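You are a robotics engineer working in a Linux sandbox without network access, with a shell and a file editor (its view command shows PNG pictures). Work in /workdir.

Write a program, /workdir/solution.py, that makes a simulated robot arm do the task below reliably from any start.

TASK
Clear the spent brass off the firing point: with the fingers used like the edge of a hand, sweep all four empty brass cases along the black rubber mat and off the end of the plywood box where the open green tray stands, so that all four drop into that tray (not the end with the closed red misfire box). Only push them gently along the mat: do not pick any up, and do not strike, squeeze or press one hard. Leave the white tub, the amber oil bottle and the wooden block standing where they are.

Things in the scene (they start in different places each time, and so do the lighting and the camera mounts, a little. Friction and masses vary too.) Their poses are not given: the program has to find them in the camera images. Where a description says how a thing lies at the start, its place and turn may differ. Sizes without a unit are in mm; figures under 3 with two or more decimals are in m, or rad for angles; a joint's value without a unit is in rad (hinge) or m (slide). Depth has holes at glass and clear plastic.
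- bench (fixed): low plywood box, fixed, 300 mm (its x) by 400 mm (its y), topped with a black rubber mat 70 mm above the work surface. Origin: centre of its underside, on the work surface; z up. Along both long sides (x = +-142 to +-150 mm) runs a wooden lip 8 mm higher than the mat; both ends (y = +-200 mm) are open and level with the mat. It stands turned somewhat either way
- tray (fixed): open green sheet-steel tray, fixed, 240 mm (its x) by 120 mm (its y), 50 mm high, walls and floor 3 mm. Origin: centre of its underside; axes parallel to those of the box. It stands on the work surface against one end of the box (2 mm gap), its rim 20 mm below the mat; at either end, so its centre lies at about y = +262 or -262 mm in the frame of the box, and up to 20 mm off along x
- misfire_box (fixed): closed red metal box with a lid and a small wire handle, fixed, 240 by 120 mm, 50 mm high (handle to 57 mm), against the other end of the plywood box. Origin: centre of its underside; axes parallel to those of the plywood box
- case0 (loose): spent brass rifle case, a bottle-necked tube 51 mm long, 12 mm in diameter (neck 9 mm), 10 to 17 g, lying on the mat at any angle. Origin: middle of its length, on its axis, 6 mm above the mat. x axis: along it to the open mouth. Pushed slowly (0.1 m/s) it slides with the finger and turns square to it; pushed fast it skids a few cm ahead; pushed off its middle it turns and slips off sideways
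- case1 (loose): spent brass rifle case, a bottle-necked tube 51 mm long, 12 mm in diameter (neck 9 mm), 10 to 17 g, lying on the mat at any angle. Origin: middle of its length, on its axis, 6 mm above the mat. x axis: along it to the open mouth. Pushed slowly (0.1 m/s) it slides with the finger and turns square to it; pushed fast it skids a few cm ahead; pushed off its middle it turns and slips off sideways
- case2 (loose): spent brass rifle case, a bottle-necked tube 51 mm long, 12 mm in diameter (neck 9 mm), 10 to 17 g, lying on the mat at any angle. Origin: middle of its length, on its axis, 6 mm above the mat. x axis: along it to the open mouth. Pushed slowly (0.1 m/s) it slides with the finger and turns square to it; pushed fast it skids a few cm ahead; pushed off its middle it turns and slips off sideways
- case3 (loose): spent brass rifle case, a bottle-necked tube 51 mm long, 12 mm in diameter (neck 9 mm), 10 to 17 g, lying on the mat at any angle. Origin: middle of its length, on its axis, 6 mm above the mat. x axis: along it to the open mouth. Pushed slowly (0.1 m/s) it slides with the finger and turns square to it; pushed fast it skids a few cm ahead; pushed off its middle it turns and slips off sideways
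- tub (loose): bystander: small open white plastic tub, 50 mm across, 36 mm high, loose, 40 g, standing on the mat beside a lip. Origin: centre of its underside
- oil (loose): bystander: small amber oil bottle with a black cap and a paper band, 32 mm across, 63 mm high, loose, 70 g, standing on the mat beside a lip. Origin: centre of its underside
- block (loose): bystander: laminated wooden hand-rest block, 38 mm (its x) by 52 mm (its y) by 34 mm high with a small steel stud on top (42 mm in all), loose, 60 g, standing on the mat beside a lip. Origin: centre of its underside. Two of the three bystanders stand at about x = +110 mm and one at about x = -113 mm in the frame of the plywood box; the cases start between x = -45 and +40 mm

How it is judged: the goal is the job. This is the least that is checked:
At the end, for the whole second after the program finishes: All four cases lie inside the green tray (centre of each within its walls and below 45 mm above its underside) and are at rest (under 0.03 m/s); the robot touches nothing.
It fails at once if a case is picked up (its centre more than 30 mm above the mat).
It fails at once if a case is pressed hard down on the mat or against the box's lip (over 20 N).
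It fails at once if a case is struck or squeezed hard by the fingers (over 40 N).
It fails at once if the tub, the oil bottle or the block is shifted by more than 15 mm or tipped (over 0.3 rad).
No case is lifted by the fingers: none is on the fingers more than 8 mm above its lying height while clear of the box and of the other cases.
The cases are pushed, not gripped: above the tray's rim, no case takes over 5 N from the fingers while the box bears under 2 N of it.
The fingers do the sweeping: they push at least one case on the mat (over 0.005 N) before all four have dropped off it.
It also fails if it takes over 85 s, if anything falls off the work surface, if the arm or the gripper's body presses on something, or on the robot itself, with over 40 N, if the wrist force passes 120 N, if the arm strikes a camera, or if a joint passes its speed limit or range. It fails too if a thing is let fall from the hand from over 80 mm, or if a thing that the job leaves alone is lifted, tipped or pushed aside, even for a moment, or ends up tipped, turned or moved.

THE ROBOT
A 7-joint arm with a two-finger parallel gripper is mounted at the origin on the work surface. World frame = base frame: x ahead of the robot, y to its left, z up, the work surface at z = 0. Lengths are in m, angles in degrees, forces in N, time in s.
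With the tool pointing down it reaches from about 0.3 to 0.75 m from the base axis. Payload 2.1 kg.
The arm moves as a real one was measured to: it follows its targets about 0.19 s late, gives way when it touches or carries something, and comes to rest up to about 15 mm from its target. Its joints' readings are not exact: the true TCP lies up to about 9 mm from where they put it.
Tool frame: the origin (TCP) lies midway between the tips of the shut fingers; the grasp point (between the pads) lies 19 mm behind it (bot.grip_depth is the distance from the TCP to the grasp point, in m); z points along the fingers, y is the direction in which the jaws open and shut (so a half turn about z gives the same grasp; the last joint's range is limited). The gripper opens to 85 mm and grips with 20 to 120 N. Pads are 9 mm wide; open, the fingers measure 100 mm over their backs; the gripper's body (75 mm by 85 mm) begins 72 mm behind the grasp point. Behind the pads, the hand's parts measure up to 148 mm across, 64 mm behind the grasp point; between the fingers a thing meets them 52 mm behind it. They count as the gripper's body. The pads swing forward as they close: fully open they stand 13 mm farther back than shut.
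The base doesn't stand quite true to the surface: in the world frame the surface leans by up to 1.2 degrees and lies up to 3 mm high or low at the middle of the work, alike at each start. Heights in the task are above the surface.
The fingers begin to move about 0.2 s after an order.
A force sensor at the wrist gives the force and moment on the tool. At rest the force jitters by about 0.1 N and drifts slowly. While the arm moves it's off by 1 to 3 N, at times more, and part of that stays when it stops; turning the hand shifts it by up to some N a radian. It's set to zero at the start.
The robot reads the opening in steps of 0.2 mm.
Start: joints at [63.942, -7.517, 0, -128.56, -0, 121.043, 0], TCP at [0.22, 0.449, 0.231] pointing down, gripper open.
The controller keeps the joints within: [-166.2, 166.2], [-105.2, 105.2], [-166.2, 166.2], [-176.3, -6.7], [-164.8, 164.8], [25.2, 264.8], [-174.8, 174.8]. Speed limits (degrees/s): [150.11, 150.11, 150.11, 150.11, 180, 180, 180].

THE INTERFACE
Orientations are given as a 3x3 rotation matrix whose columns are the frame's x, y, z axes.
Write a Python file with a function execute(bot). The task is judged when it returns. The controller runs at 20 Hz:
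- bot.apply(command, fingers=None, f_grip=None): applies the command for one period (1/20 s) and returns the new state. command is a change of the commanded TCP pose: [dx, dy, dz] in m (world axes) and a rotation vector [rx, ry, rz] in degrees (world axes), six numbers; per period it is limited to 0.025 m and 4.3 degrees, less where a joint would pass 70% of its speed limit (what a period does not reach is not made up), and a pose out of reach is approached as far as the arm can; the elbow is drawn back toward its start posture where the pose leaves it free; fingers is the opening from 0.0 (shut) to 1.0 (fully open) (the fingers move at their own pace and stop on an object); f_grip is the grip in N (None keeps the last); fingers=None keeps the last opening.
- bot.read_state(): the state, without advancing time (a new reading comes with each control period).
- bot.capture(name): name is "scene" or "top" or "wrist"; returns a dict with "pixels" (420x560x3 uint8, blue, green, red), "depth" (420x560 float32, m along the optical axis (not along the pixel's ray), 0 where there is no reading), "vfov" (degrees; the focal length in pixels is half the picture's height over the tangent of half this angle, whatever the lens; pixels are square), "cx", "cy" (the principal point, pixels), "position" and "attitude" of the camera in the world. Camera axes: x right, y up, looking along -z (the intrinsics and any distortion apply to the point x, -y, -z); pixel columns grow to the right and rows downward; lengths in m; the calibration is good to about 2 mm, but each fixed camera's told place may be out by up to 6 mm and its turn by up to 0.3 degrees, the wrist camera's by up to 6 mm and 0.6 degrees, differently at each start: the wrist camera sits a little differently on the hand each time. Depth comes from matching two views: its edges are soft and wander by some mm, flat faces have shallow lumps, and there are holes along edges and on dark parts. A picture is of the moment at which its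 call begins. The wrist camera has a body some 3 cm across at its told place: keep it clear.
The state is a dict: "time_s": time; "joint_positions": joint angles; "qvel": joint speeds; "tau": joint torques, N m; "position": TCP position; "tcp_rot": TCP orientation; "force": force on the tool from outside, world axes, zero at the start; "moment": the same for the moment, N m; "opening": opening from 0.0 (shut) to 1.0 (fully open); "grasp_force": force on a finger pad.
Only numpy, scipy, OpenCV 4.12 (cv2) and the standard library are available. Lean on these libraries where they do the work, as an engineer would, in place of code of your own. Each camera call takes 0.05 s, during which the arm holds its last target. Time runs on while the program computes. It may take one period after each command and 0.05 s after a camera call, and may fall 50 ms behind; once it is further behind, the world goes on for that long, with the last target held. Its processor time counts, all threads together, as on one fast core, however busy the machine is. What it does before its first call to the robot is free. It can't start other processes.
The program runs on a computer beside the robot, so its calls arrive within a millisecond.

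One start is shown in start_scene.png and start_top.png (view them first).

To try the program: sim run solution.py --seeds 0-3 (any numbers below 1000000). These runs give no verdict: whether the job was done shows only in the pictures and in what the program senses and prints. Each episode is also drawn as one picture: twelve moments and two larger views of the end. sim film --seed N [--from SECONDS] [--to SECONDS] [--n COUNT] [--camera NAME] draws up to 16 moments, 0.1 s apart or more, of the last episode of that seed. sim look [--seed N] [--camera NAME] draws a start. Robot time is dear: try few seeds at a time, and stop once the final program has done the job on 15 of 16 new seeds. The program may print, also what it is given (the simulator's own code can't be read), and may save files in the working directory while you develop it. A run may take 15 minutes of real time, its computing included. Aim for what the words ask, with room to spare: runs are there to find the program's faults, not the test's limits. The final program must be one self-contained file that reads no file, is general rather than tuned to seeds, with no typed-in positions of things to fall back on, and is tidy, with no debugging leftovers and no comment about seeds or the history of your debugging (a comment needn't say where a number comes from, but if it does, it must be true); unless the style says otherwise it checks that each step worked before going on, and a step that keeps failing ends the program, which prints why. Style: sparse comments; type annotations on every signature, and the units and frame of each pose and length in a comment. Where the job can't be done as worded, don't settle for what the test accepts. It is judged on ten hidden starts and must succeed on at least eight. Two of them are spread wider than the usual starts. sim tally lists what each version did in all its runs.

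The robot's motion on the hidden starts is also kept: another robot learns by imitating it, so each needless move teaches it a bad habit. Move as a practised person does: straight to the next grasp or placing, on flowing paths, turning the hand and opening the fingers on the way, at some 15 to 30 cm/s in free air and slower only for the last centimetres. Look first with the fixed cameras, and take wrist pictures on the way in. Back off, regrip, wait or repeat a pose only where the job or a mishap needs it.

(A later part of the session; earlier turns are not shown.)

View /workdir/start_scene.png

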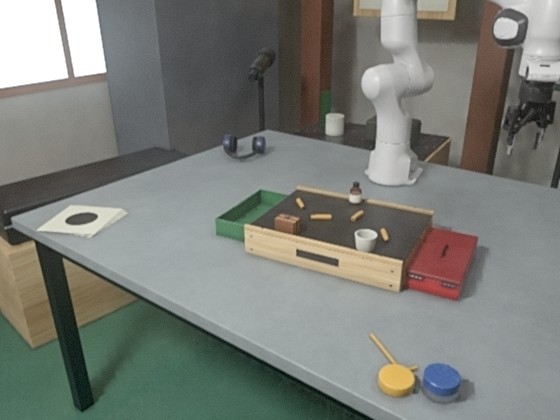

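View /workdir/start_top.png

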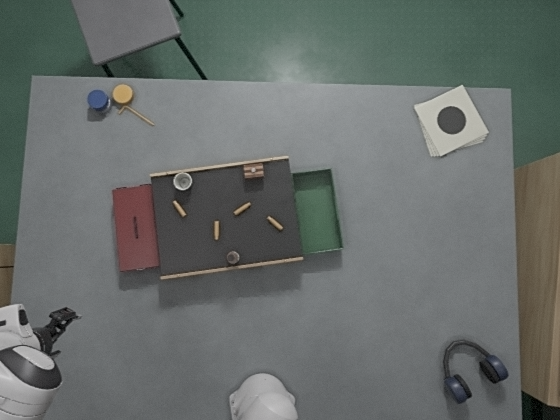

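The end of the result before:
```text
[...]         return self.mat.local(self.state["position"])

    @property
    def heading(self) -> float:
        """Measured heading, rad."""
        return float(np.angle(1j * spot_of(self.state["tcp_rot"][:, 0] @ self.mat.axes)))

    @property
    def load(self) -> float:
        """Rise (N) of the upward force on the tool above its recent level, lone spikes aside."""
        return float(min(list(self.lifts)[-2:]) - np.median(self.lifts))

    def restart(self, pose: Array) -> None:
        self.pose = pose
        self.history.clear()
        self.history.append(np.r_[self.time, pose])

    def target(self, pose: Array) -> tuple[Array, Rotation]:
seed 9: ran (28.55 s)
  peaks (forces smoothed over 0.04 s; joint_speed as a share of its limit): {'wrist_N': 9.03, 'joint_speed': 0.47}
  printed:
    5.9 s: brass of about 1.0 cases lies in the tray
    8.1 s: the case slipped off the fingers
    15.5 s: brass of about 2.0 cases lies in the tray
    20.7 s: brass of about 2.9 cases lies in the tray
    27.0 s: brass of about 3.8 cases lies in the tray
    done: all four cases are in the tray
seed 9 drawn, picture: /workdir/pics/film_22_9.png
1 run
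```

```bash
cd /workdir; python3 - <<'E'
s=open('solution.py').read()
a='''        gaps = np.array([case.spot for case in seen], complex) - np.array([case.spot for case in known], complex)[:, None]
'''
assert a in s
s=s.replace(a,'''        gaps = np.array([case.spot for case in seen], complex) - np.array([[case.spot] for case in known])
''')
open('solution.py','w').write(s)
E
sim run solution.py --seeds 100-107
```

```text
seed 100: ran (22.73 s, 0.08 s of it while the program computed)
  peaks (forces smoothed over 0.04 s; joint_speed as a share of its limit): {'wrist_N': 6.81, 'joint_speed': 0.42}
  printed:
    6.3 s: brass of about 1.5 cases lies in the tray
    10.1 s: brass of about 2.6 cases lies in the tray
    15.1 s: brass of about 3.6 cases lies in the tray
    21.2 s: brass of about 4.6 cases lies in the tray
    done: all four cases are in the tray
seed 101: ran (23.65 s, 0.05 s of it while the program computed)
  peaks (forces smoothed over 0.04 s; joint_speed as a share of its limit): {'wrist_N': 7.73, 'joint_speed': 0.43}
  printed:
    6.2 s: brass of about 0.9 cases lies in the tray
    10.3 s: brass of about 1.9 cases lies in the tray
    15.0 s: brass of about 3.0 cases lies in the tray
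    22.1 s: brass of about 3.8 cases lies in the tray
    done: all four cases are in the tray
seed 102: ran (22.59 s, 0.09 s of it while the program computed)
  peaks (forces smoothed over 0.04 s; joint_speed as a share of its limit): {'wrist_N': 9.06, 'joint_speed': 0.29}
  printed:
    6.3 s: brass of about 0.9 cases lies in the tray
    10.0 s: brass of about 1.9 cases lies in the tray
    15.0 s: brass of about 2.9 cases lies in the tray
    21.0 s: brass of about 3.8 cases lies in the tray
    done: all four cases are in the tray
seed 103: ran (23.96 s, 0.11 s of it while the program computed)
  peaks (forces smoothed over 0.04 s; joint_speed as a share of its limit): {'wrist_N': 8.42, 'joint_speed': 0.38}
  printed:
    6.6 s: brass of about 0.9 cases lies in the tray
    10.1 s: brass of about 1.9 cases lies in the tray
    15.2 s: brass of about 2.9 cases lies in the tray
    22.4 s: brass of about 3.8 cases lies in the tray
    done: all four cases are in the tray
seed 104: ran (23.42 s, 0.12 s of it while the program computed)
  peaks (forces smoothed over 0.04 s; joint_speed as a share of its limit): {'wrist_N': 7.79, 'joint_speed': 0.55}
  printed:
    6.0 s: brass of about 0.9 cases lies in the tray
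    10.2 s: brass of about 1.9 cases lies in the tray
    15.4 s: brass of about 2.9 cases lies in the tray
    21.9 s: brass of about 4.1 cases lies in the tray
    done: all four cases are in the tray
seed 105: ran (23.41 s, 0.11 s of it while the program computed)
  peaks (forces smoothed over 0.04 s; joint_speed as a share of its limit): {'wrist_N': 9.98, 'joint_speed': 0.62}
  printed:
    5.5 s: brass of about 1.0 cases lies in the tray
    9.7 s: brass of about 1.9 cases lies in the tray
    14.8 s: brass of about 2.9 cases lies in the tray
    21.9 s: brass of about 3.9 cases lies in the tray
    done: all four cases are in the tray
seed 106: ran (23.85 s)
  peaks (forces smoothed over 0.04 s; joint_speed as a share of its limit): {'wrist_N': 6.65, 'joint_speed': 0.44}
  printed:
    5.8 s: brass of about 1.0 cases lies in the tray
    10.1 s: brass of about 1.9 cases lies in the tray
    15.3 s: brass of about 3.0 cases lies in the tray
    22.3 s: brass of about 3.8 cases lies in the tray
    done: all four cases are in the tray
seed 107: ran (24.9 s)
  peaks (forces smoothed over 0.04 s; joint_speed as a share of its limit): {'wrist_N': 8.28, 'joint_speed': 0.54}
  printed:
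    6.8 s: brass of about 1.0 cases lies in the tray
    10.3 s: brass of about 1.9 cases lies in the tray
    15.2 s: brass of about 2.7 cases lies in the tray
    23.1 s: brass of about 3.6 cases lies in the tray
    done: all four cases are in the tray
seed 100 drawn, picture: /workdir/pics/film_30_100.png
seed 101 drawn, picture: /workdir/pics/film_30_101.png
seed 102 drawn, picture: /workdir/pics/film_30_102.png
seed 103 drawn, picture: /workdir/pics/film_30_103.png
seed 104 drawn, picture: /workdir/pics/film_30_104.png
seed 105 drawn, picture: /workdir/pics/film_30_105.png
seed 106 drawn, picture: /workdir/pics/film_30_106.png
seed 107 drawn, picture: /workdir/pics/film_30_107.png
8 run
```

```bash
cd /workdir; for s in 100 101 102 103 104 105 106 107; do sim look --seed $s --camera top; done; sim film --seed 100 --from 5.9 --to 6.6 --n 8 --camera wrist; ls -t pics | head -12
```

```text
picture: /workdir/pics/look_1.png
picture: /workdir/pics/look_2.png
picture: /workdir/pics/look_3.png
picture: /workdir/pics/look_4.png
picture: /workdir/pics/look_5.png
picture: /workdir/pics/look_6.png
picture: /workdir/pics/look_7.png
picture: /workdir/pics/look_8.png
picture: /workdir/pics/part_3_100.png
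part_3_100.png
look_8.png
look_7.png
look_6.png
look_5.png
look_4.png
look_3.png
look_2.png
look_1.png
film_30_107.png
film_30_106.png
film_30_105.png
```

```bash
cd /workdir; cat > ends.py <<'E'
import cv2,numpy as np,sys,glob
s0,l0=int(sys.argv[1]),int(sys.argv[2]);ims=[]
for i in range(8):
    f=cv2.imread(glob.glob(f'pics/film_*_{s0+i}.png')[-1]);w=f[675:,:600];t=f[675:,600:];l=cv2.resize(cv2.imread(f'pics/look_{l0+i}.png'),(600,450),interpolation=cv2.INTER_AREA)
    g=lambda a:cv2.cvtColor(a,cv2.COLOR_BGR2GRAY)
    o=cv2.merge([g(l),g(l),g(t)])[100:340,110:450]
    ims.append(np.hstack([cv2.resize(w,(420,336),interpolation=cv2.INTER_AREA),cv2.resize(o,(476,336),interpolation=cv2.INTER_CUBIC)]))
cv2.imwrite('pics/a.png',np.vstack([np.hstack(ims[i:i+2]) for i in range(0,8,2)]))
E
python3 ends.py 100 1
```

View /workdir/pics/a.png

View /workdir/pics/part_3_100.png

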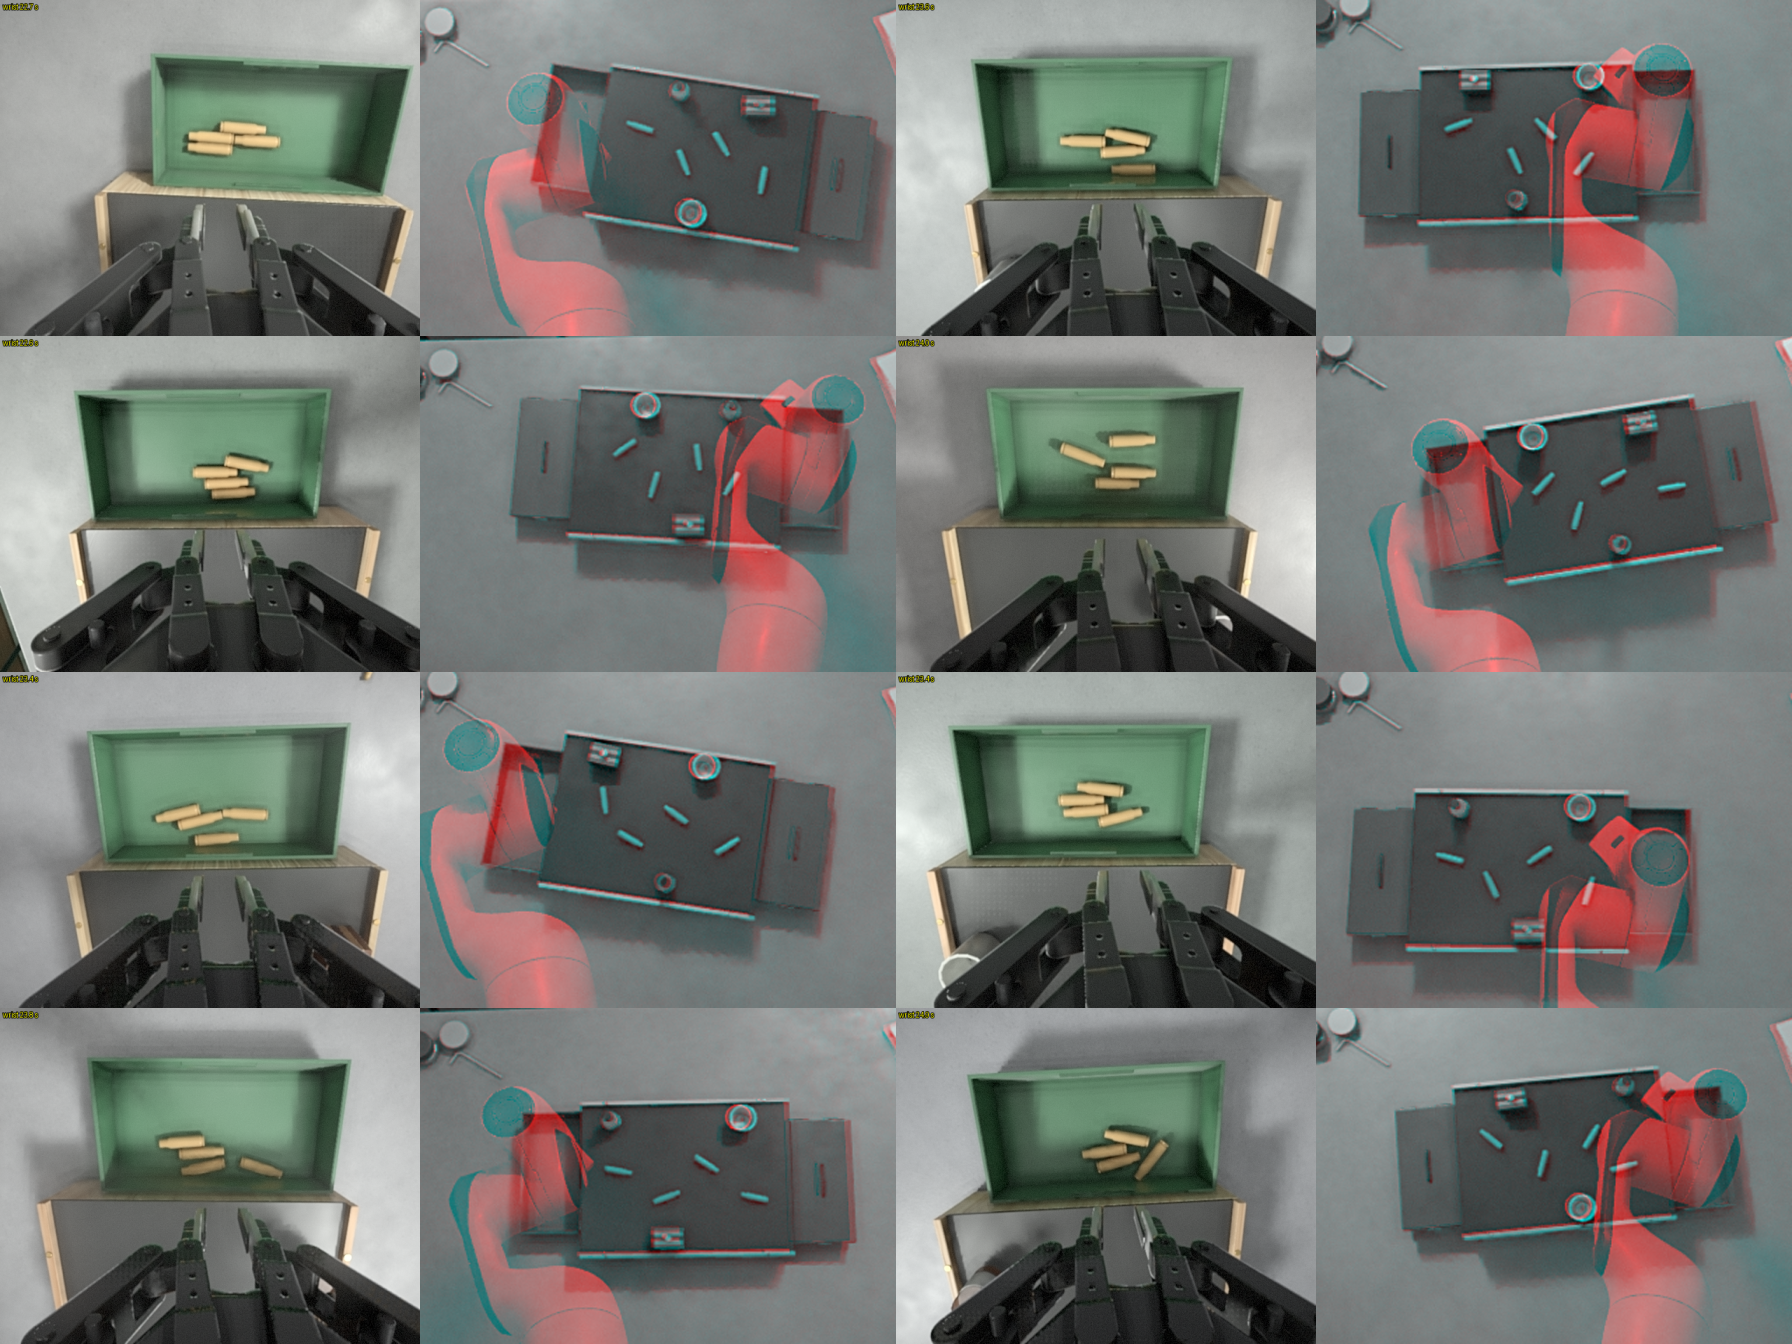

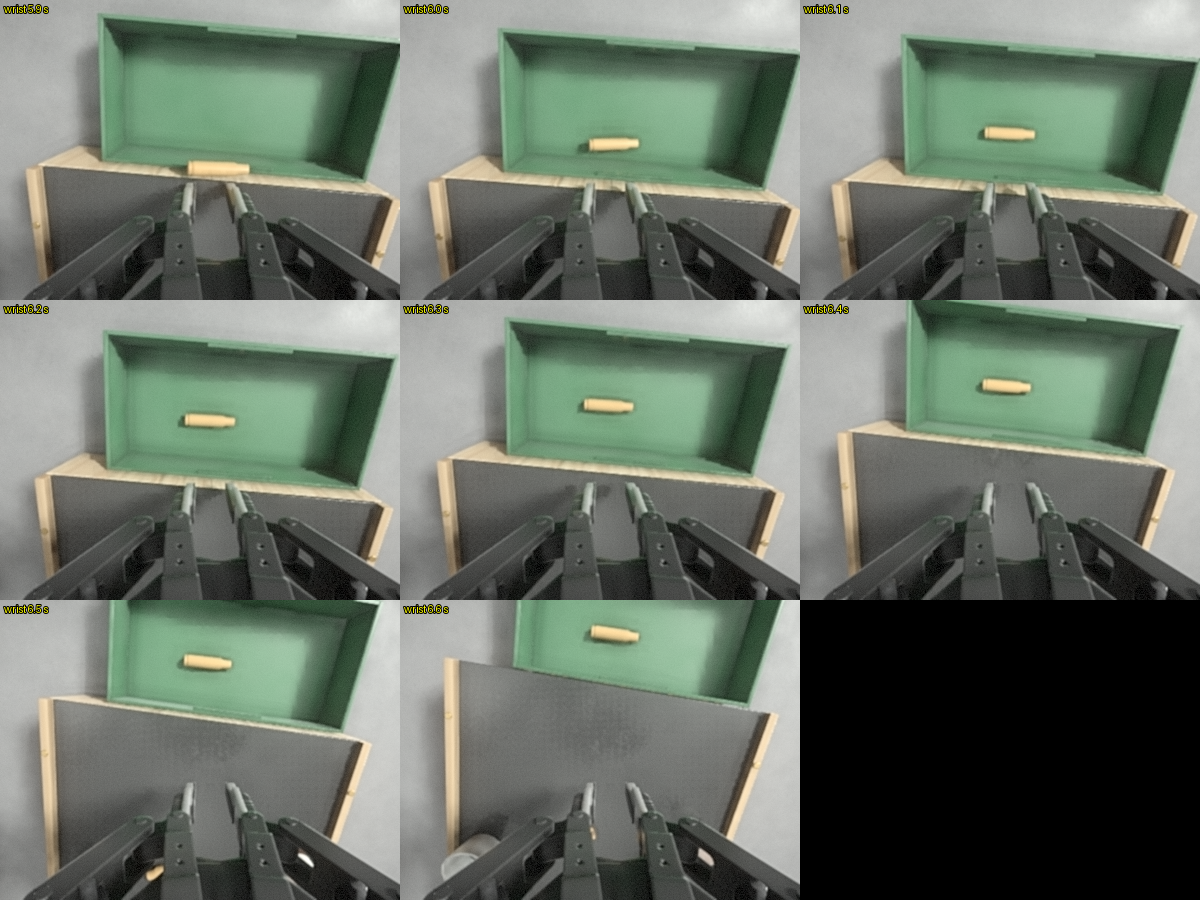

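```bash
cd /workdir; mkdir -p data2; sed 's#data/g_#data2/g_#' grab.py | grep -v print | sed '/for n in ("top","scene","wrist"):$/d' > grab2.py; sim run grab2.py --seeds 100 | head -3; python3 - <<'E'
import pickle,glob,numpy as np,cv2
from solution import *
T=[pickle.load(open(f,'rb'))['top'] for f in glob.glob('data2/g_*')+glob.glob('data/g_*')];ims=[]
for t in T:
    m=find_mat(t);v=tray_view(t,m);g=v.green();c=np.flatnonzero((g>0).mean(0)>.3);print(find_tray(t,m),c.min(),c.max(),len(c),np.percentile(v.hsv[20:100,70:250].reshape(-1,3),[2,50,98],axis=0).tolist())
    ims.append(np.hstack([cv2.cvtColor(v.hsv,cv2.COLOR_HSV2BGR),cv2.merge([g]*3)]))
cv2.imwrite('pics/b.png',np.vstack(ims))
E
```

View /workdir/pics/b.png

```text
seed 100: ran (1.5 s)
  peaks (forces smoothed over 0.04 s; joint_speed as a share of its limit): {'wrist_N': 0.05, 'joint_speed': 0.0}
1 run
(-0.025+0.262j) 68 218 133 [[64.0, 41.0, 73.0], [66.0, 51.0, 125.0], [67.0, 57.0, 134.02000000000044]]
(-0.01899999999999999+0.262j) 24 258 235 [[67.0, 65.0, 45.0], [68.0, 70.0, 91.0], [69.0, 92.0, 107.0]]
(0.011518867924528303+0.262j) 65 294 212 [[66.0, 51.0, 55.0], [68.0, 62.0, 107.0], [69.0, 70.0, 114.0]]
(-0.010000000000000009+0.262j) 36 264 229 [[67.0, 66.0, 61.0], [68.0, 71.0, 99.0], [69.0, 79.0, 104.0]]
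(-0.0005000000000000004+0.262j) 43 276 234 [[65.0, 60.0, 63.0], [67.0, 66.0, 89.0], [68.0, 72.0, 121.0]]
(0.007000000000000006+0.262j) 51 283 233 [[67.0, 66.0, 48.0], [68.0, 74.0, 101.0], [69.0, 94.0, 108.0]]
(-0.01050000000000001+0.262j) 34 265 232 [[67.0, 61.0, 65.0], [68.0, 67.0, 107.0], [69.0, 72.0, 112.0]]
(-0.0025000000000000022+0.262j) 41 274 234 [[66.0, 65.0, 56.0], [67.0, 72.0, 94.0], [68.0, 85.0, 106.0]]
(-0.01200000000000001+0.262j) 30 266 237 [[66.0, 64.0, 60.0], [67.0, 72.0, 100.0], [68.0, 82.0, 106.0]]
```

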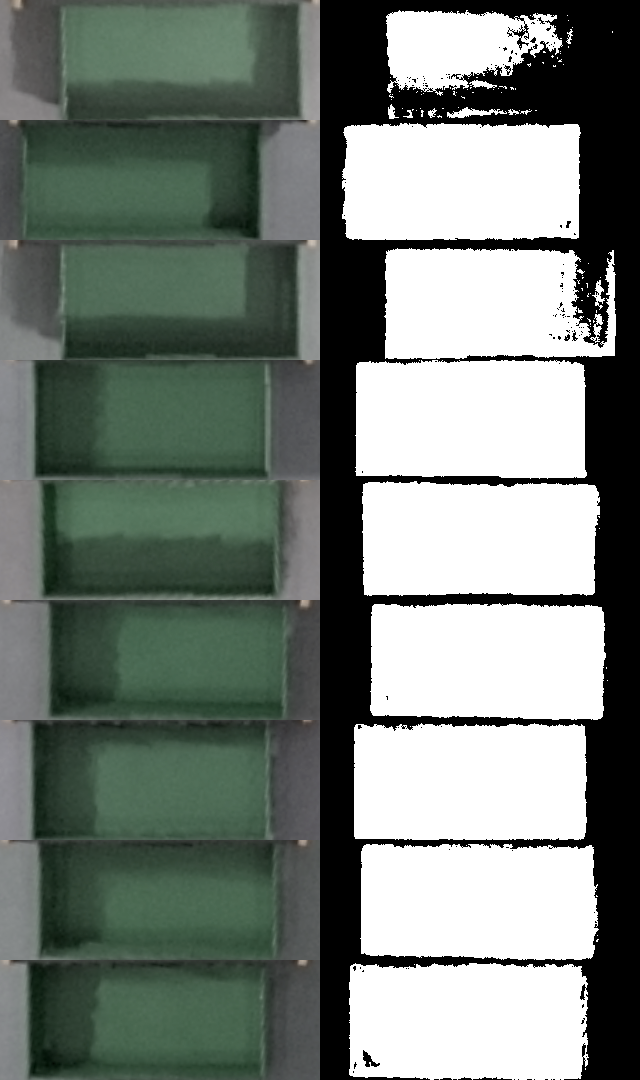

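```bash
cd /workdir; python3 - <<'E'
s=open('solution.py').read()
def rep(a,b):
    global s
    assert s.count(a)==1,a
    s=s.replace(a,b)
def cut(a,b,new):
    global s
    i=s.index(a);j=s.index(b,i);s=s[:i]+new+s[j:]
cut("    def green(self)","    def blobs",'''    def greenness(self) -> Array:
        """Positive on green, negative on red, near zero on grey."""
        green, red = self.pixels[..., 1].astype(float), self.pixels[..., 2].astype(float)
        return (green - red) / (green + red + 1)

''')
rep('''        pixels = cv2.warpPerspective(shot["pixels"], warp, size, flags=cv2.INTER_LINEAR | cv2.WARP_INVERSE_MAP)''','''        self.pixels = cv2.warpPerspective(shot["pixels"], warp, size, flags=cv2.INTER_LINEAR | cv2.WARP_INVERSE_MAP)''')
rep("cv2.cvtColor(pixels,","cv2.cvtColor(self.pixels,")
rep('''    return max(either_way, key=lambda mat: np.count_nonzero(tray_view(shot, mat).green()))
''','''    greenness = [tray_view(shot, mat).greenness().mean() for mat in either_way]
    if np.ptp(greenness) < 0.04:
        raise Failure("the green tray cannot be told from the red box")
    return either_way[np.argmax(greenness)]
''')
cut("def find_tray","def find_bystanders",'''def find_tray(shot: Shot, mat: Frame) -> complex:
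    """Spot of the tray: the middle of the greenest stretch of its width."""
    view = tray_view(shot, mat)
    width = round(2 * TRAY_HALF[0] / PIXEL)
    first = np.argmax(np.convolve(view.greenness().mean(axis=0), np.ones(width), "valid"))
    return complex(view.spot(first + width / 2, 0).real, TRAY_Y)


''')
open('solution.py','w').write(s)
E
python3 - <<'E'
import pickle,glob,numpy as np,cv2
from solution import *
R=[pickle.load(open(f,'rb')) for f in glob.glob('data/r_*')]
T=[pickle.load(open(f,'rb'))['top'] for f in glob.glob('data2/g_*')+glob.glob('data/g_*')]+[r['sh'][0][2] for r in R]
for t in T:
    m=find_mat(t);L=find_layout(t,m);v=PlanView(t,m,(0,0,.006),MAT_HALF);S=[]
    for c in L.cases:
        z=(c.spot+np.linspace(-.015,.015,9)*np.exp(1j*c.angle)-v.corner)/PIXEL;S.append(v.hsv[z.imag.round().astype(int),z.real.round().astype(int)])
    o=Frame(m.origin,m.axes*[-1,-1,1])
    print(round(L.tray.real,3),'g %.3f %.3f'%(tray_view(t,m).greenness().mean(),tray_view(t,o).greenness().mean()),len(L.bystanders),sum(bool(c.whole) for c in L.cases),'brass min',np.vstack(S).min(0),'mat',np.percentile(v.hsv[20:380,90:210].reshape(-1,3),[50,85],axis=0)[:,1:].tolist())
for r in R:
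    m=Frame(*r['mat']);S=[];M=[]
    for n,t,x,s in r['sh']:
        if n!='wrist':continue
        v=PlanView(x,m,(0,0,.006),MAT_HALF+.01)
        for c in find_cases(x,m,0,r['ev'][0][3]):
            if c.whole: z=(c.spot+np.linspace(-.015,.015,9)*np.exp(1j*c.angle)-v.corner)/PIXEL;S.append(v.hsv[z.imag.round().astype(int),z.real.round().astype(int)])
    print(np.percentile(np.vstack(S),[0,2,50,100],axis=0).T.tolist())
E
```

```text
0.019 g 0.073 -0.171 3 4 brass min [ 16  64 185] mat [[10.0, 78.0], [28.0, 86.0]]
-0.019 g 0.121 -0.174 3 4 brass min [ 17  54 170] mat [[0.0, 66.0], [24.0, 73.0]]
0.018 g 0.097 -0.169 3 4 brass min [ 16  66 160] mat [[4.0, 70.0], [23.0, 74.0]]
-0.006 g 0.121 -0.175 3 4 brass min [ 17  62 167] mat [[4.0, 66.0], [26.0, 72.0]]
0.001 g 0.112 -0.180 3 4 brass min [ 17  64 184] mat [[3.0, 78.0], [25.0, 84.0]]
0.009 g 0.126 -0.188 3 4 brass min [ 16  70 178] mat [[4.0, 66.0], [24.0, 70.0]]
-0.008 g 0.112 -0.188 3 4 brass min [ 16  58 155] mat [[4.0, 68.0], [24.0, 72.0]]
0.0 g 0.123 -0.167 3 4 brass min [ 16  59 178] mat [[4.0, 68.0], [25.0, 75.0]]
-0.011 g 0.130 -0.165 3 4 brass min [ 16  56 175] mat [[4.0, 69.0], [28.0, 74.0]]
-0.008 g 0.121 -0.174 3 4 brass min [ 17  61 167] mat [[4.0, 66.0], [26.0, 72.0]]
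-0.008 g 0.130 -0.165 3 4 brass min [ 17  59 176] mat [[4.0, 69.0], [28.0, 74.0]]
0.015 g 0.124 -0.186 3 4 brass min [ 17  53 170] mat [[4.0, 66.0], [27.0, 69.0]]
0.001 g 0.112 -0.179 3 4 brass min [ 17  65 184] mat [[3.0, 78.0], [26.0, 84.0]]
-0.009 g 0.112 -0.189 3 4 brass min [ 16  58 158] mat [[4.0, 68.0], [24.0, 72.0]]
-0.001 g 0.123 -0.167 3 4 brass min [ 16  55 179] mat [[4.0, 68.0], [25.0, 75.0]]
0.018 g 0.096 -0.168 3 4 brass min [ 17  66 161] mat [[4.0, 70.0], [23.0, 74.0]]
-0.019 g 0.121 -0.175 3 4 brass min [ 17  52 169] mat [[0.0, 66.0], [24.0, 73.0]]
0.009 g 0.126 -0.188 3 4 brass min [ 17  72 178] mat [[4.0, 67.0], [24.0, 71.0]]
[[18.0, 18.0, 18.0, 26.0], [48.0, 58.38, 98.0, 110.0], [147.0, 165.52, 231.0, 255.0]]
[[15.0, 15.0, 18.0, 30.0], [25.0, 43.56, 95.0, 111.0], [125.0, 132.0, 237.0, 255.0]]
[[18.0, 18.0, 19.0, 29.0], [54.0, 58.56, 95.0, 102.0], [96.0, 114.56, 251.0, 255.0]]
[[8.0, 13.56, 26.0, 30.0], [33.0, 38.0, 61.0, 110.0], [142.0, 218.36, 255.0, 255.0]]
[[18.0, 18.740000000000002, 19.0, 29.0], [48.0, 56.74, 98.0, 112.0], [130.0, 134.48, 219.0, 255.0]]
[[18.0, 18.0, 18.0, 23.0], [81.0, 89.84, 102.0, 115.0], [126.0, 132.0, 198.0, 255.0]]
[[18.0, 18.0, 20.0, 25.0], [76.0, 79.0, 91.0, 107.0], [179.0, 200.2, 255.0, 255.0]]
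[[18.0, 18.0, 19.0, 29.0], [64.0, 69.0, 96.0, 106.0], [173.0, 181.84, 245.0, 255.0]]
[[18.0, 18.0, 18.0, 23.0], [84.0, 86.22, 100.0, 108.0], [160.0, 162.22, 228.0, 255.0]]
```

```bash
cd /workdir; cat > bt.py <<'E'
import pickle,glob,numpy as np,cv2
from solution import *
R=[pickle.load(open(f,'rb')) for f in glob.glob('data/r_*')]
T=[pickle.load(open(f,'rb'))['top'] for f in glob.glob('data2/g_*')+glob.glob('data/g_*')]
old=PlanView.brass
def mk(th):
    def brass(self,tallest):
        p=self.pixels.astype(int);h=self.hsv[...,0]
        m=((p[...,2]-p[...,0]>th)&(h>=9)&(h<=33)&(self.rise<tallest)).astype('u1')*255
        return cv2.morphologyEx(m,cv2.MORPH_OPEN,np.ones((3,3),np.uint8))
    return brass
gain=lambda x,g:dict(x,pixels=np.clip(x['pixels']*float(g),0,255).astype('u1'))
W=[(x,Frame(*r['mat']),r['ev'][0][3],s) for r in R for n,t,x,s in r['sh'] if n=='wrist']
base=[[c for c in find_cases(x,m,0,b) if c.whole] for x,m,b,s in W];print(len(W),sum(map(len,base)))
for name,f in [('old',old)]+[(t,mk(t)) for t in (20,25,30)]:
    PlanView.brass=f;o=[]
    for g in (.7,1,1.15,1.3):
        hit=0;ex=0;er=[]
        for (x,m,b,s),B in zip(W,base):
            C=find_cases(gain(x,g),m,0,b);ex+=max(0,len(C)-len(B))
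            for k in B:
                d=[abs(c.spot-k.spot) for c in C if c.whole]
                if d and min(d)<.005: hit+=1
        top=sum(sum(bool(c.whole) for c in find_layout(gain(t,g),find_mat(t)).cases) for t in T)
        o.append((g,hit,ex,top))
    am=[[round(np.count_nonzero(PlanView(x,Frame(*r['mat']),(0,.264,-.061),TRAY_HALF+.008).brass(.03))/660,1) for n,t,x,s in r['sh'][-1:] if n=='wrist'] for r in R]
    print(name,o,np.ravel(am))
E
python3 bt.py
```

```text
252 251
old [(0.7, 246, 14, 36), (1, 251, 24, 36), (1.15, 240, 35, 36), (1.3, 199, 29, 34)] [3.9 3.8 4.1 4.3 3.8 3.4 4.3 3.7 3.9]
20 [(0.7, 249, 29, 36), (1, 242, 36, 36), (1.15, 225, 40, 36), (1.3, 213, 43, 35)] [4.1 4.3 4.7 4.8 4.2 4.2 4.6 4.1 4.1]
25 [(0.7, 249, 16, 29), (1, 249, 30, 36), (1.15, 248, 38, 36), (1.3, 232, 35, 36)] [4.  4.  4.7 4.6 4.1 4.  4.5 4.1 4. ]
30 [(0.7, 247, 13, 1), (1, 249, 29, 36), (1.15, 248, 29, 36), (1.3, 233, 27, 36)] [3.9 3.8 4.5 4.4 3.9 3.7 4.3 3.9 3.9]
```

```bash
cd /workdir; python3 - <<'E'
s=open('solution.py').read()
def rep(a,b):
    global s
    assert s.count(a)==1,a
    s=s.replace(a,b)
rep('''        mask = cv2.inRange(self.hsv, (9, 45, 90), (32, 255, 255))
''','''        mask = cv2.inRange(self.hsv, (9, 45, 90), (32, 255, 255))
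        mask |= cv2.inRange(self.hsv, (9, 29, 235), (33, 255, 255))  # overexposed
''')
rep("CASE_AREA = 6.6e-4","CASE_AREA = 6.8e-4")
rep("TRAY_HALF + 0.008).brass","TRAY_HALF).brass")
open('solution.py','w').write(s)
E
sed -i 's/+\[(t,mk(t)) for t in (20,25,30)\]//' bt.py; python3 bt.py; awk 'length>120' solution.py; sim run solution.py --seeds 200-207
```

```text
252 251
old [(0.7, 246, 13, 36), (1, 251, 23, 36), (1.15, 240, 37, 36), (1.3, 220, 31, 34)] [3.9 3.8 4.1 4.3 3.8 3.4 4.3 3.7 3.9]
seed 200: ran (22.91 s, 0.16 s of it while the program computed)
  peaks (forces smoothed over 0.04 s; joint_speed as a share of its limit): {'wrist_N': 7.27, 'joint_speed': 0.4}
  printed:
    5.6 s: brass of about 0.9 cases lies in the tray
    9.8 s: brass of about 1.9 cases lies in the tray
    15.0 s: brass of about 2.9 cases lies in the tray
    21.4 s: brass of about 3.8 cases lies in the tray
    done: all four cases are in the tray
seed 201: ran (23.0 s, 0.25 s of it while the program computed)
  peaks (forces smoothed over 0.04 s; joint_speed as a share of its limit): {'wrist_N': 8.81, 'joint_speed': 0.32}
  printed:
    6.2 s: brass of about 0.9 cases lies in the tray
    10.2 s: brass of about 1.9 cases lies in the tray
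    15.3 s: brass of about 2.9 cases lies in the tray
    21.4 s: brass of about 3.9 cases lies in the tray
    done: all four cases are in the tray
seed 202: ran (25.27 s, 0.33 s of it while the program computed)
  peaks (forces smoothed over 0.04 s; joint_speed as a share of its limit): {'wrist_N': 8.12, 'joint_speed': 0.61}
  printed:
    6.2 s: brass of about 0.9 cases lies in the tray
    11.3 s: brass of about 1.8 cases lies in the tray
    17.0 s: brass of about 2.8 cases lies in the tray
    23.7 s: brass of about 3.8 cases lies in the tray
    done: all four cases are in the tray
seed 203: ran (23.04 s, 0.14 s of it while the program computed)
  peaks (forces smoothed over 0.04 s; joint_speed as a share of its limit): {'wrist_N': 7.09, 'joint_speed': 0.36}
  printed:
    6.7 s: brass of about 0.9 cases lies in the tray
    10.3 s: brass of about 1.8 cases lies in the tray
    15.4 s: brass of about 2.8 cases lies in the tray
    21.5 s: brass of about 3.8 cases lies in the tray
    done: all four cases are in the tray
seed 204: ran (23.65 s)
  peaks (forces smoothed over 0.04 s; joint_speed as a share of its limit): {'wrist_N': 7.97, 'joint_speed': 0.44}
  printed:
    6.7 s: brass of about 0.9 cases lies in the tray
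    10.7 s: brass of about 1.9 cases lies in the tray
    15.8 s: brass of about 2.8 cases lies in the tray
    22.1 s: brass of about 3.8 cases lies in the tray
    done: all four cases are in the tray
seed 205: ran (23.1 s)
  peaks (forces smoothed over 0.04 s; joint_speed as a share of its limit): {'wrist_N': 8.37, 'joint_speed': 0.44}
  printed:
    6.3 s: brass of about 0.9 cases lies in the tray
    10.1 s: brass of about 1.8 cases lies in the tray
    15.5 s: brass of about 2.8 cases lies in the tray
    21.3 s: brass of about 3.9 cases lies in the tray
    done: all four cases are in the tray
seed 206: ran (24.55 s)
  peaks (forces smoothed over 0.04 s; joint_speed as a share of its limit): {'wrist_N': 7.75, 'joint_speed': 0.52}
  printed:
    6.2 s: brass of about 0.9 cases lies in the tray
    11.5 s: brass of about 2.0 cases lies in the tray
    16.6 s: brass of about 2.9 cases lies in the tray
    23.0 s: brass of about 3.8 cases lies in the tray
    done: all four cases are in the tray
seed 207: ran (23.37 s, 0.32 s of it while the program computed)
  peaks (forces smoothed over 0.04 s; joint_speed as a share of its limit): {'wrist_N': 8.41, 'joint_speed': 0.39}
  printed:
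    6.1 s: brass of about 0.9 cases lies in the tray
    9.7 s: brass of about 1.8 cases lies in the tray
    15.5 s: brass of about 2.7 cases lies in the tray
    21.8 s: brass of about 3.7 cases lies in the tray
    done: all four cases are in the tray
seed 200 drawn, picture: /workdir/pics/film_39_200.png
seed 201 drawn, picture: /workdir/pics/film_39_201.png
seed 202 drawn, picture: /workdir/pics/film_39_202.png
seed 203 drawn, picture: /workdir/pics/film_39_203.png
seed 204 drawn, picture: /workdir/pics/film_39_204.png
seed 205 drawn, picture: /workdir/pics/film_39_205.png
seed 206 drawn, picture: /workdir/pics/film_39_206.png
seed 207 drawn, picture: /workdir/pics/film_39_207.png
8 run
```

```bash
cd /workdir; sim run solution.py --seeds 208-215 | grep -v drawn; for s in $(seq 200 215); do sim look --seed $s --camera top; done | sed -n '1p;$p'; python3 ends.py 200 9; cp pics/a.png pics/b.png; python3 ends.py 208 17; sim tally
```

View /workdir/pics/b.png

View /workdir/pics/a.png

```text
seed 208: ran (22.85 s, 0.05 s of it while the program computed)
  peaks (forces smoothed over 0.04 s; joint_speed as a share of its limit): {'wrist_N': 11.76, 'joint_speed': 0.45}
  printed:
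    6.3 s: brass of about 0.9 cases lies in the tray
    10.3 s: brass of about 1.9 cases lies in the tray
    15.2 s: brass of about 2.9 cases lies in the tray
    21.3 s: brass of about 3.7 cases lies in the tray
    done: all four cases are in the tray
seed 209: ran (24.37 s, 0.12 s of it while the program computed)
  peaks (forces smoothed over 0.04 s; joint_speed as a share of its limit): {'wrist_N': 7.76, 'joint_speed': 0.54}
  printed:
    6.8 s: brass of about 0.9 cases lies in the tray
    11.4 s: brass of about 1.8 cases lies in the tray
    16.0 s: brass of about 2.9 cases lies in the tray
    22.8 s: brass of about 3.8 cases lies in the tray
    done: all four cases are in the tray
seed 210: ran (24.3 s, 0.1 s of it while the program computed)
  peaks (forces smoothed over 0.04 s; joint_speed as a share of its limit): {'wrist_N': 10.29, 'joint_speed': 0.44}
  printed:
    6.2 s: brass of about 0.9 cases lies in the tray
    10.2 s: brass of about 1.8 cases lies in the tray
    15.2 s: brass of about 2.8 cases lies in the tray
    22.8 s: brass of about 3.6 cases lies in the tray
    done: all four cases are in the tray
seed 211: ran (24.05 s, 0.1 s of it while the program computed)
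  peaks (forces smoothed over 0.04 s; joint_speed as a share of its limit): {'wrist_N': 7.45, 'joint_speed': 0.5}
  printed:
    6.2 s: brass of about 0.9 cases lies in the tray
    10.8 s: brass of about 1.9 cases lies in the tray
    15.8 s: brass of about 2.9 cases lies in the tray
    22.5 s: brass of about 3.9 cases lies in the tray
    done: all four cases are in the tray
seed 212: ran (23.3 s)
  peaks (forces smoothed over 0.04 s; joint_speed as a share of its limit): {'wrist_N': 7.41, 'joint_speed': 0.37}
  printed:
    6.0 s: brass of about 1.0 cases lies in the tray
    9.8 s: brass of about 1.9 cases lies in the tray
    15.0 s: brass of about 3.0 cases lies in the tray
    21.8 s: brass of about 3.9 cases lies in the tray
    done: all four cases are in the tray
seed 213: ran (23.15 s)
  peaks (forces smoothed over 0.04 s; joint_speed as a share of its limit): {'wrist_N': 8.84, 'joint_speed': 0.49}
  printed:
    6.2 s: brass of about 1.0 cases lies in the tray
    10.4 s: brass of about 1.9 cases lies in the tray
    15.1 s: brass of about 2.8 cases lies in the tray
    21.6 s: brass of about 3.7 cases lies in the tray
    done: all four cases are in the tray
seed 214: ran (22.25 s)
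  peaks (forces smoothed over 0.04 s; joint_speed as a share of its limit): {'wrist_N': 7.87, 'joint_speed': 0.41}
  printed:
    5.5 s: brass of about 0.9 cases lies in the tray
    9.8 s: brass of about 1.9 cases lies in the tray
    14.8 s: brass of about 2.9 cases lies in the tray
    20.7 s: brass of about 4.0 cases lies in the tray
    done: all four cases are in the tray
seed 215: ran (21.95 s)
  peaks (forces smoothed over 0.04 s; joint_speed as a share of its limit): {'wrist_N': 8.2, 'joint_speed': 0.3}
  printed:
    5.9 s: brass of about 1.0 cases lies in the tray
    9.8 s: brass of about 2.0 cases lies in the tray
    14.7 s: brass of about 2.8 cases lies in the tray
    20.4 s: brass of about 3.9 cases lies in the tray
    done: all four cases are in the tray
8 run
picture: /workdir/pics/look_9.png
picture: /workdir/pics/look_24.png
version 1, grab.py: 8 runs, on seeds 0-7; peak wrist force 0 N, highest fall 0 mm, largest shift of a thing to be left alone 0 mm
version 2, e1.py: 1 runs, on seeds 0; peak wrist force 7 N, highest fall 40 mm, largest shift of a thing to be left alone 0 mm
version 3, dev.py: 2 runs, on seeds 0-1; peak wrist force 9 N, highest fall 42 mm, largest shift of a thing to be left alone 3 mm
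version 4, dev.py: 2 runs, on seeds 0-1; peak wrist force 9 N, highest fall 45 mm, largest shift of a thing to be left alone 0 mm
version 5, dev.py: 4 runs, on seeds 2-5; peak wrist force 9 N, highest fall 50 mm, largest shift of a thing to be left alone 0 mm
version 6, dev.py: 4 runs, on seeds 3,6-8; peak wrist force 9 N, highest fall 50 mm, largest shift of a thing to be left alone 0 mm
version 7, dev2.py: 1 runs, on seeds 9; peak wrist force 9 N, highest fall 49 mm, largest shift of a thing to be left alone 0 mm
version 8, solution.py: 8 runs, on seeds 100-107; peak wrist force 10 N, highest fall 50 mm, largest shift of a thing to be left alone 0 mm
version 9, grab2.py: 1 runs, on seeds 100; peak wrist force 0 N, highest fall 0 mm, largest shift of a thing to be left alone 0 mm
version 10, solution.py as it stands: 16 runs, on seeds 200-215; peak wrist force 12 N, highest fall 52 mm, largest shift of a thing to be left alone 0 mm
```

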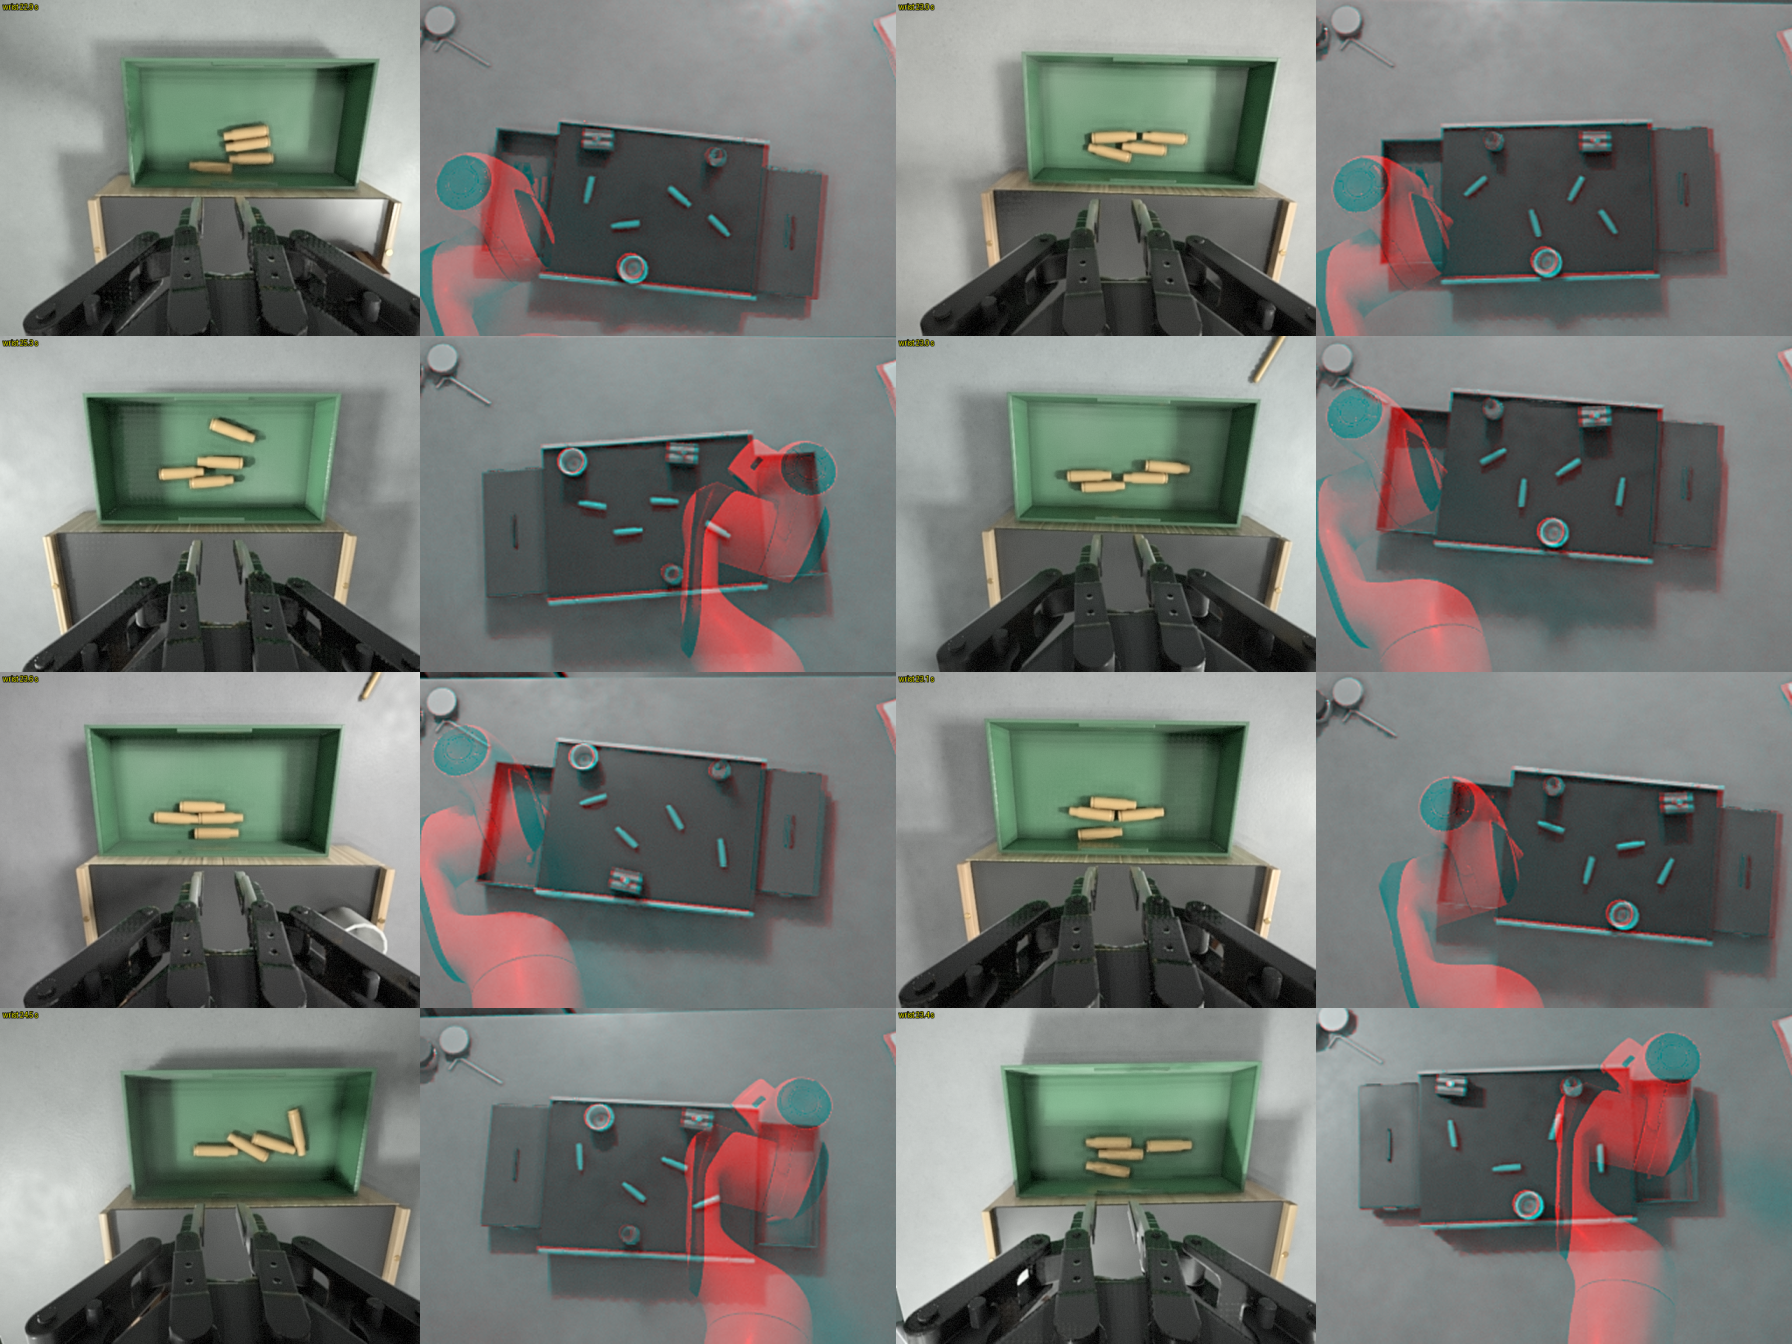

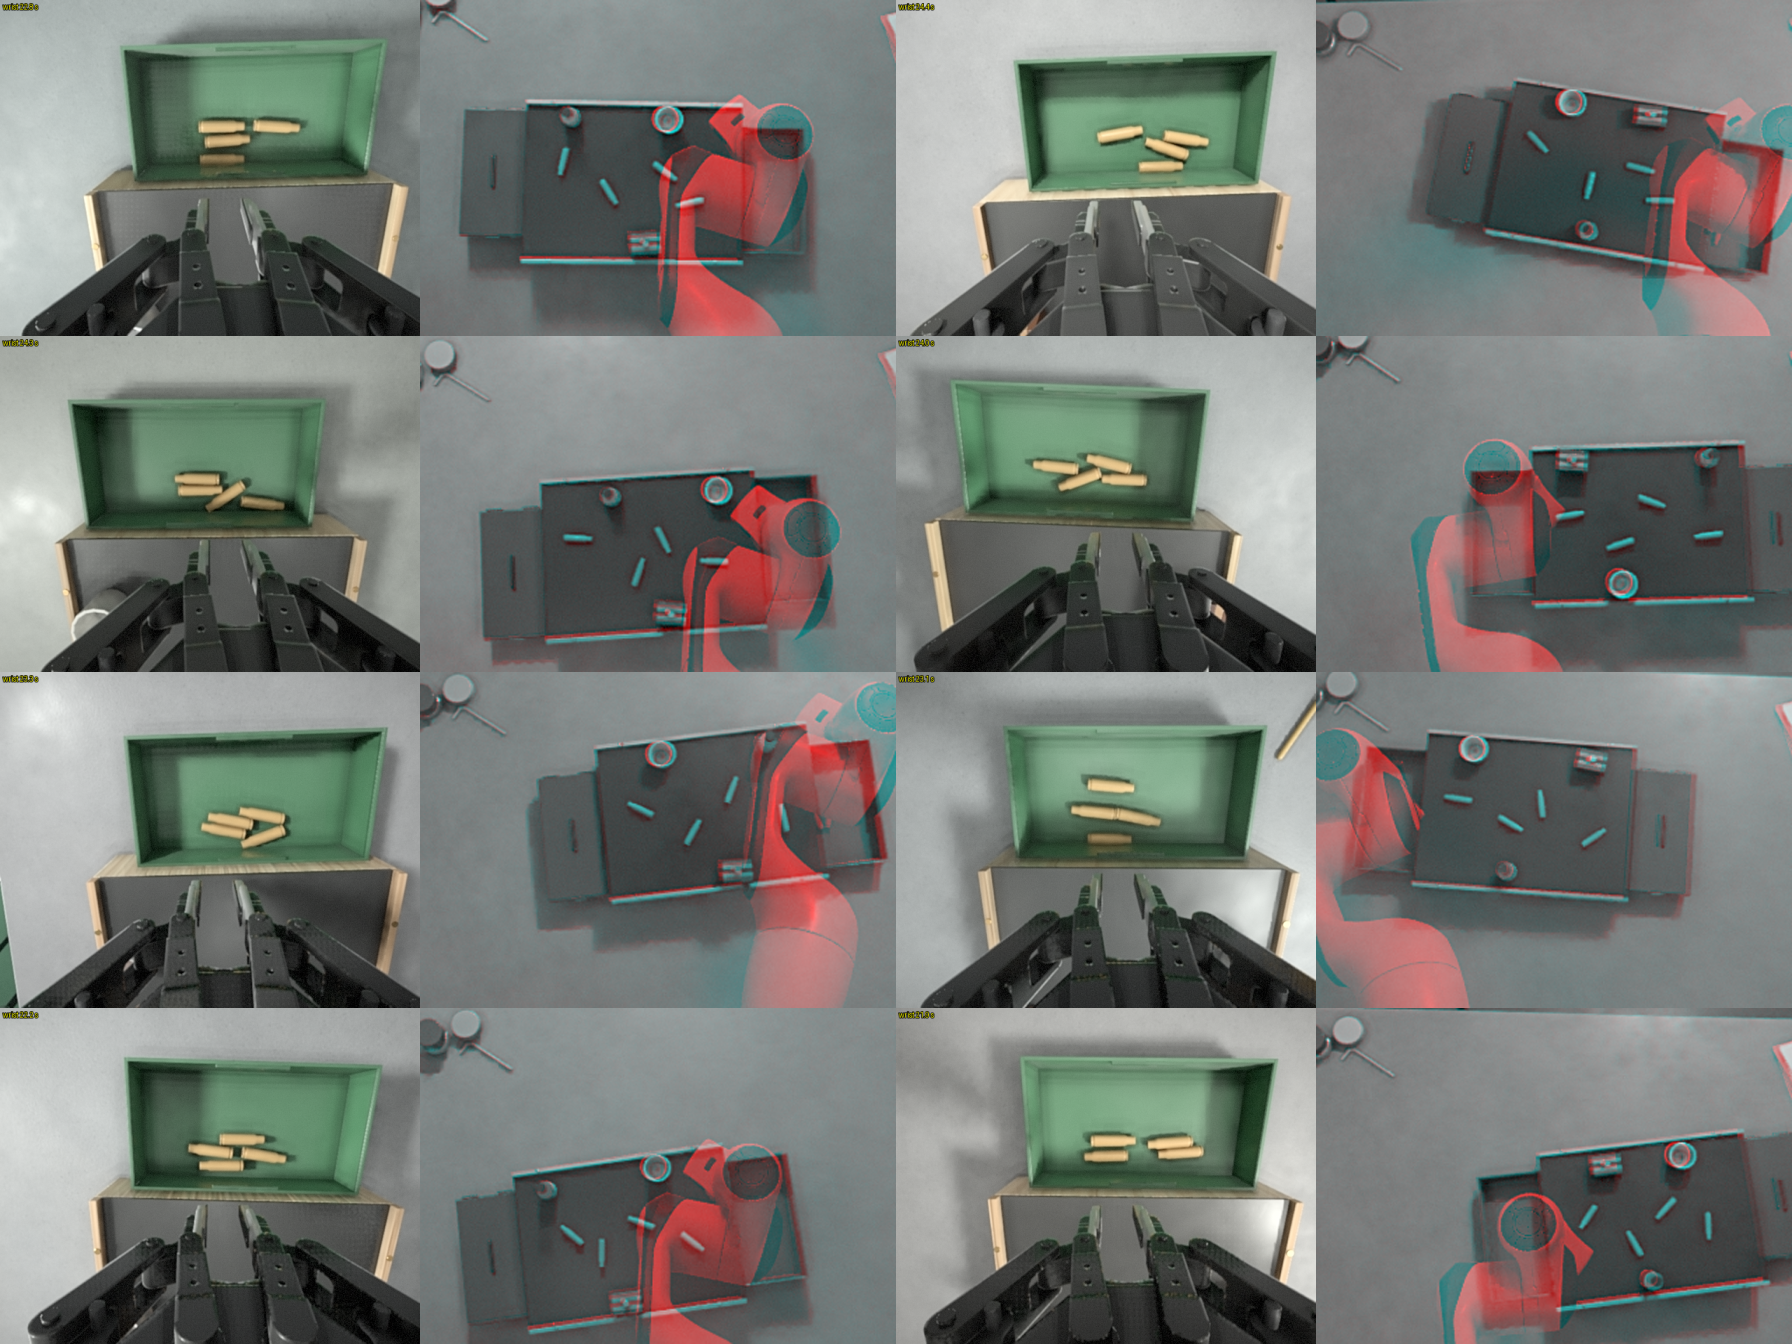

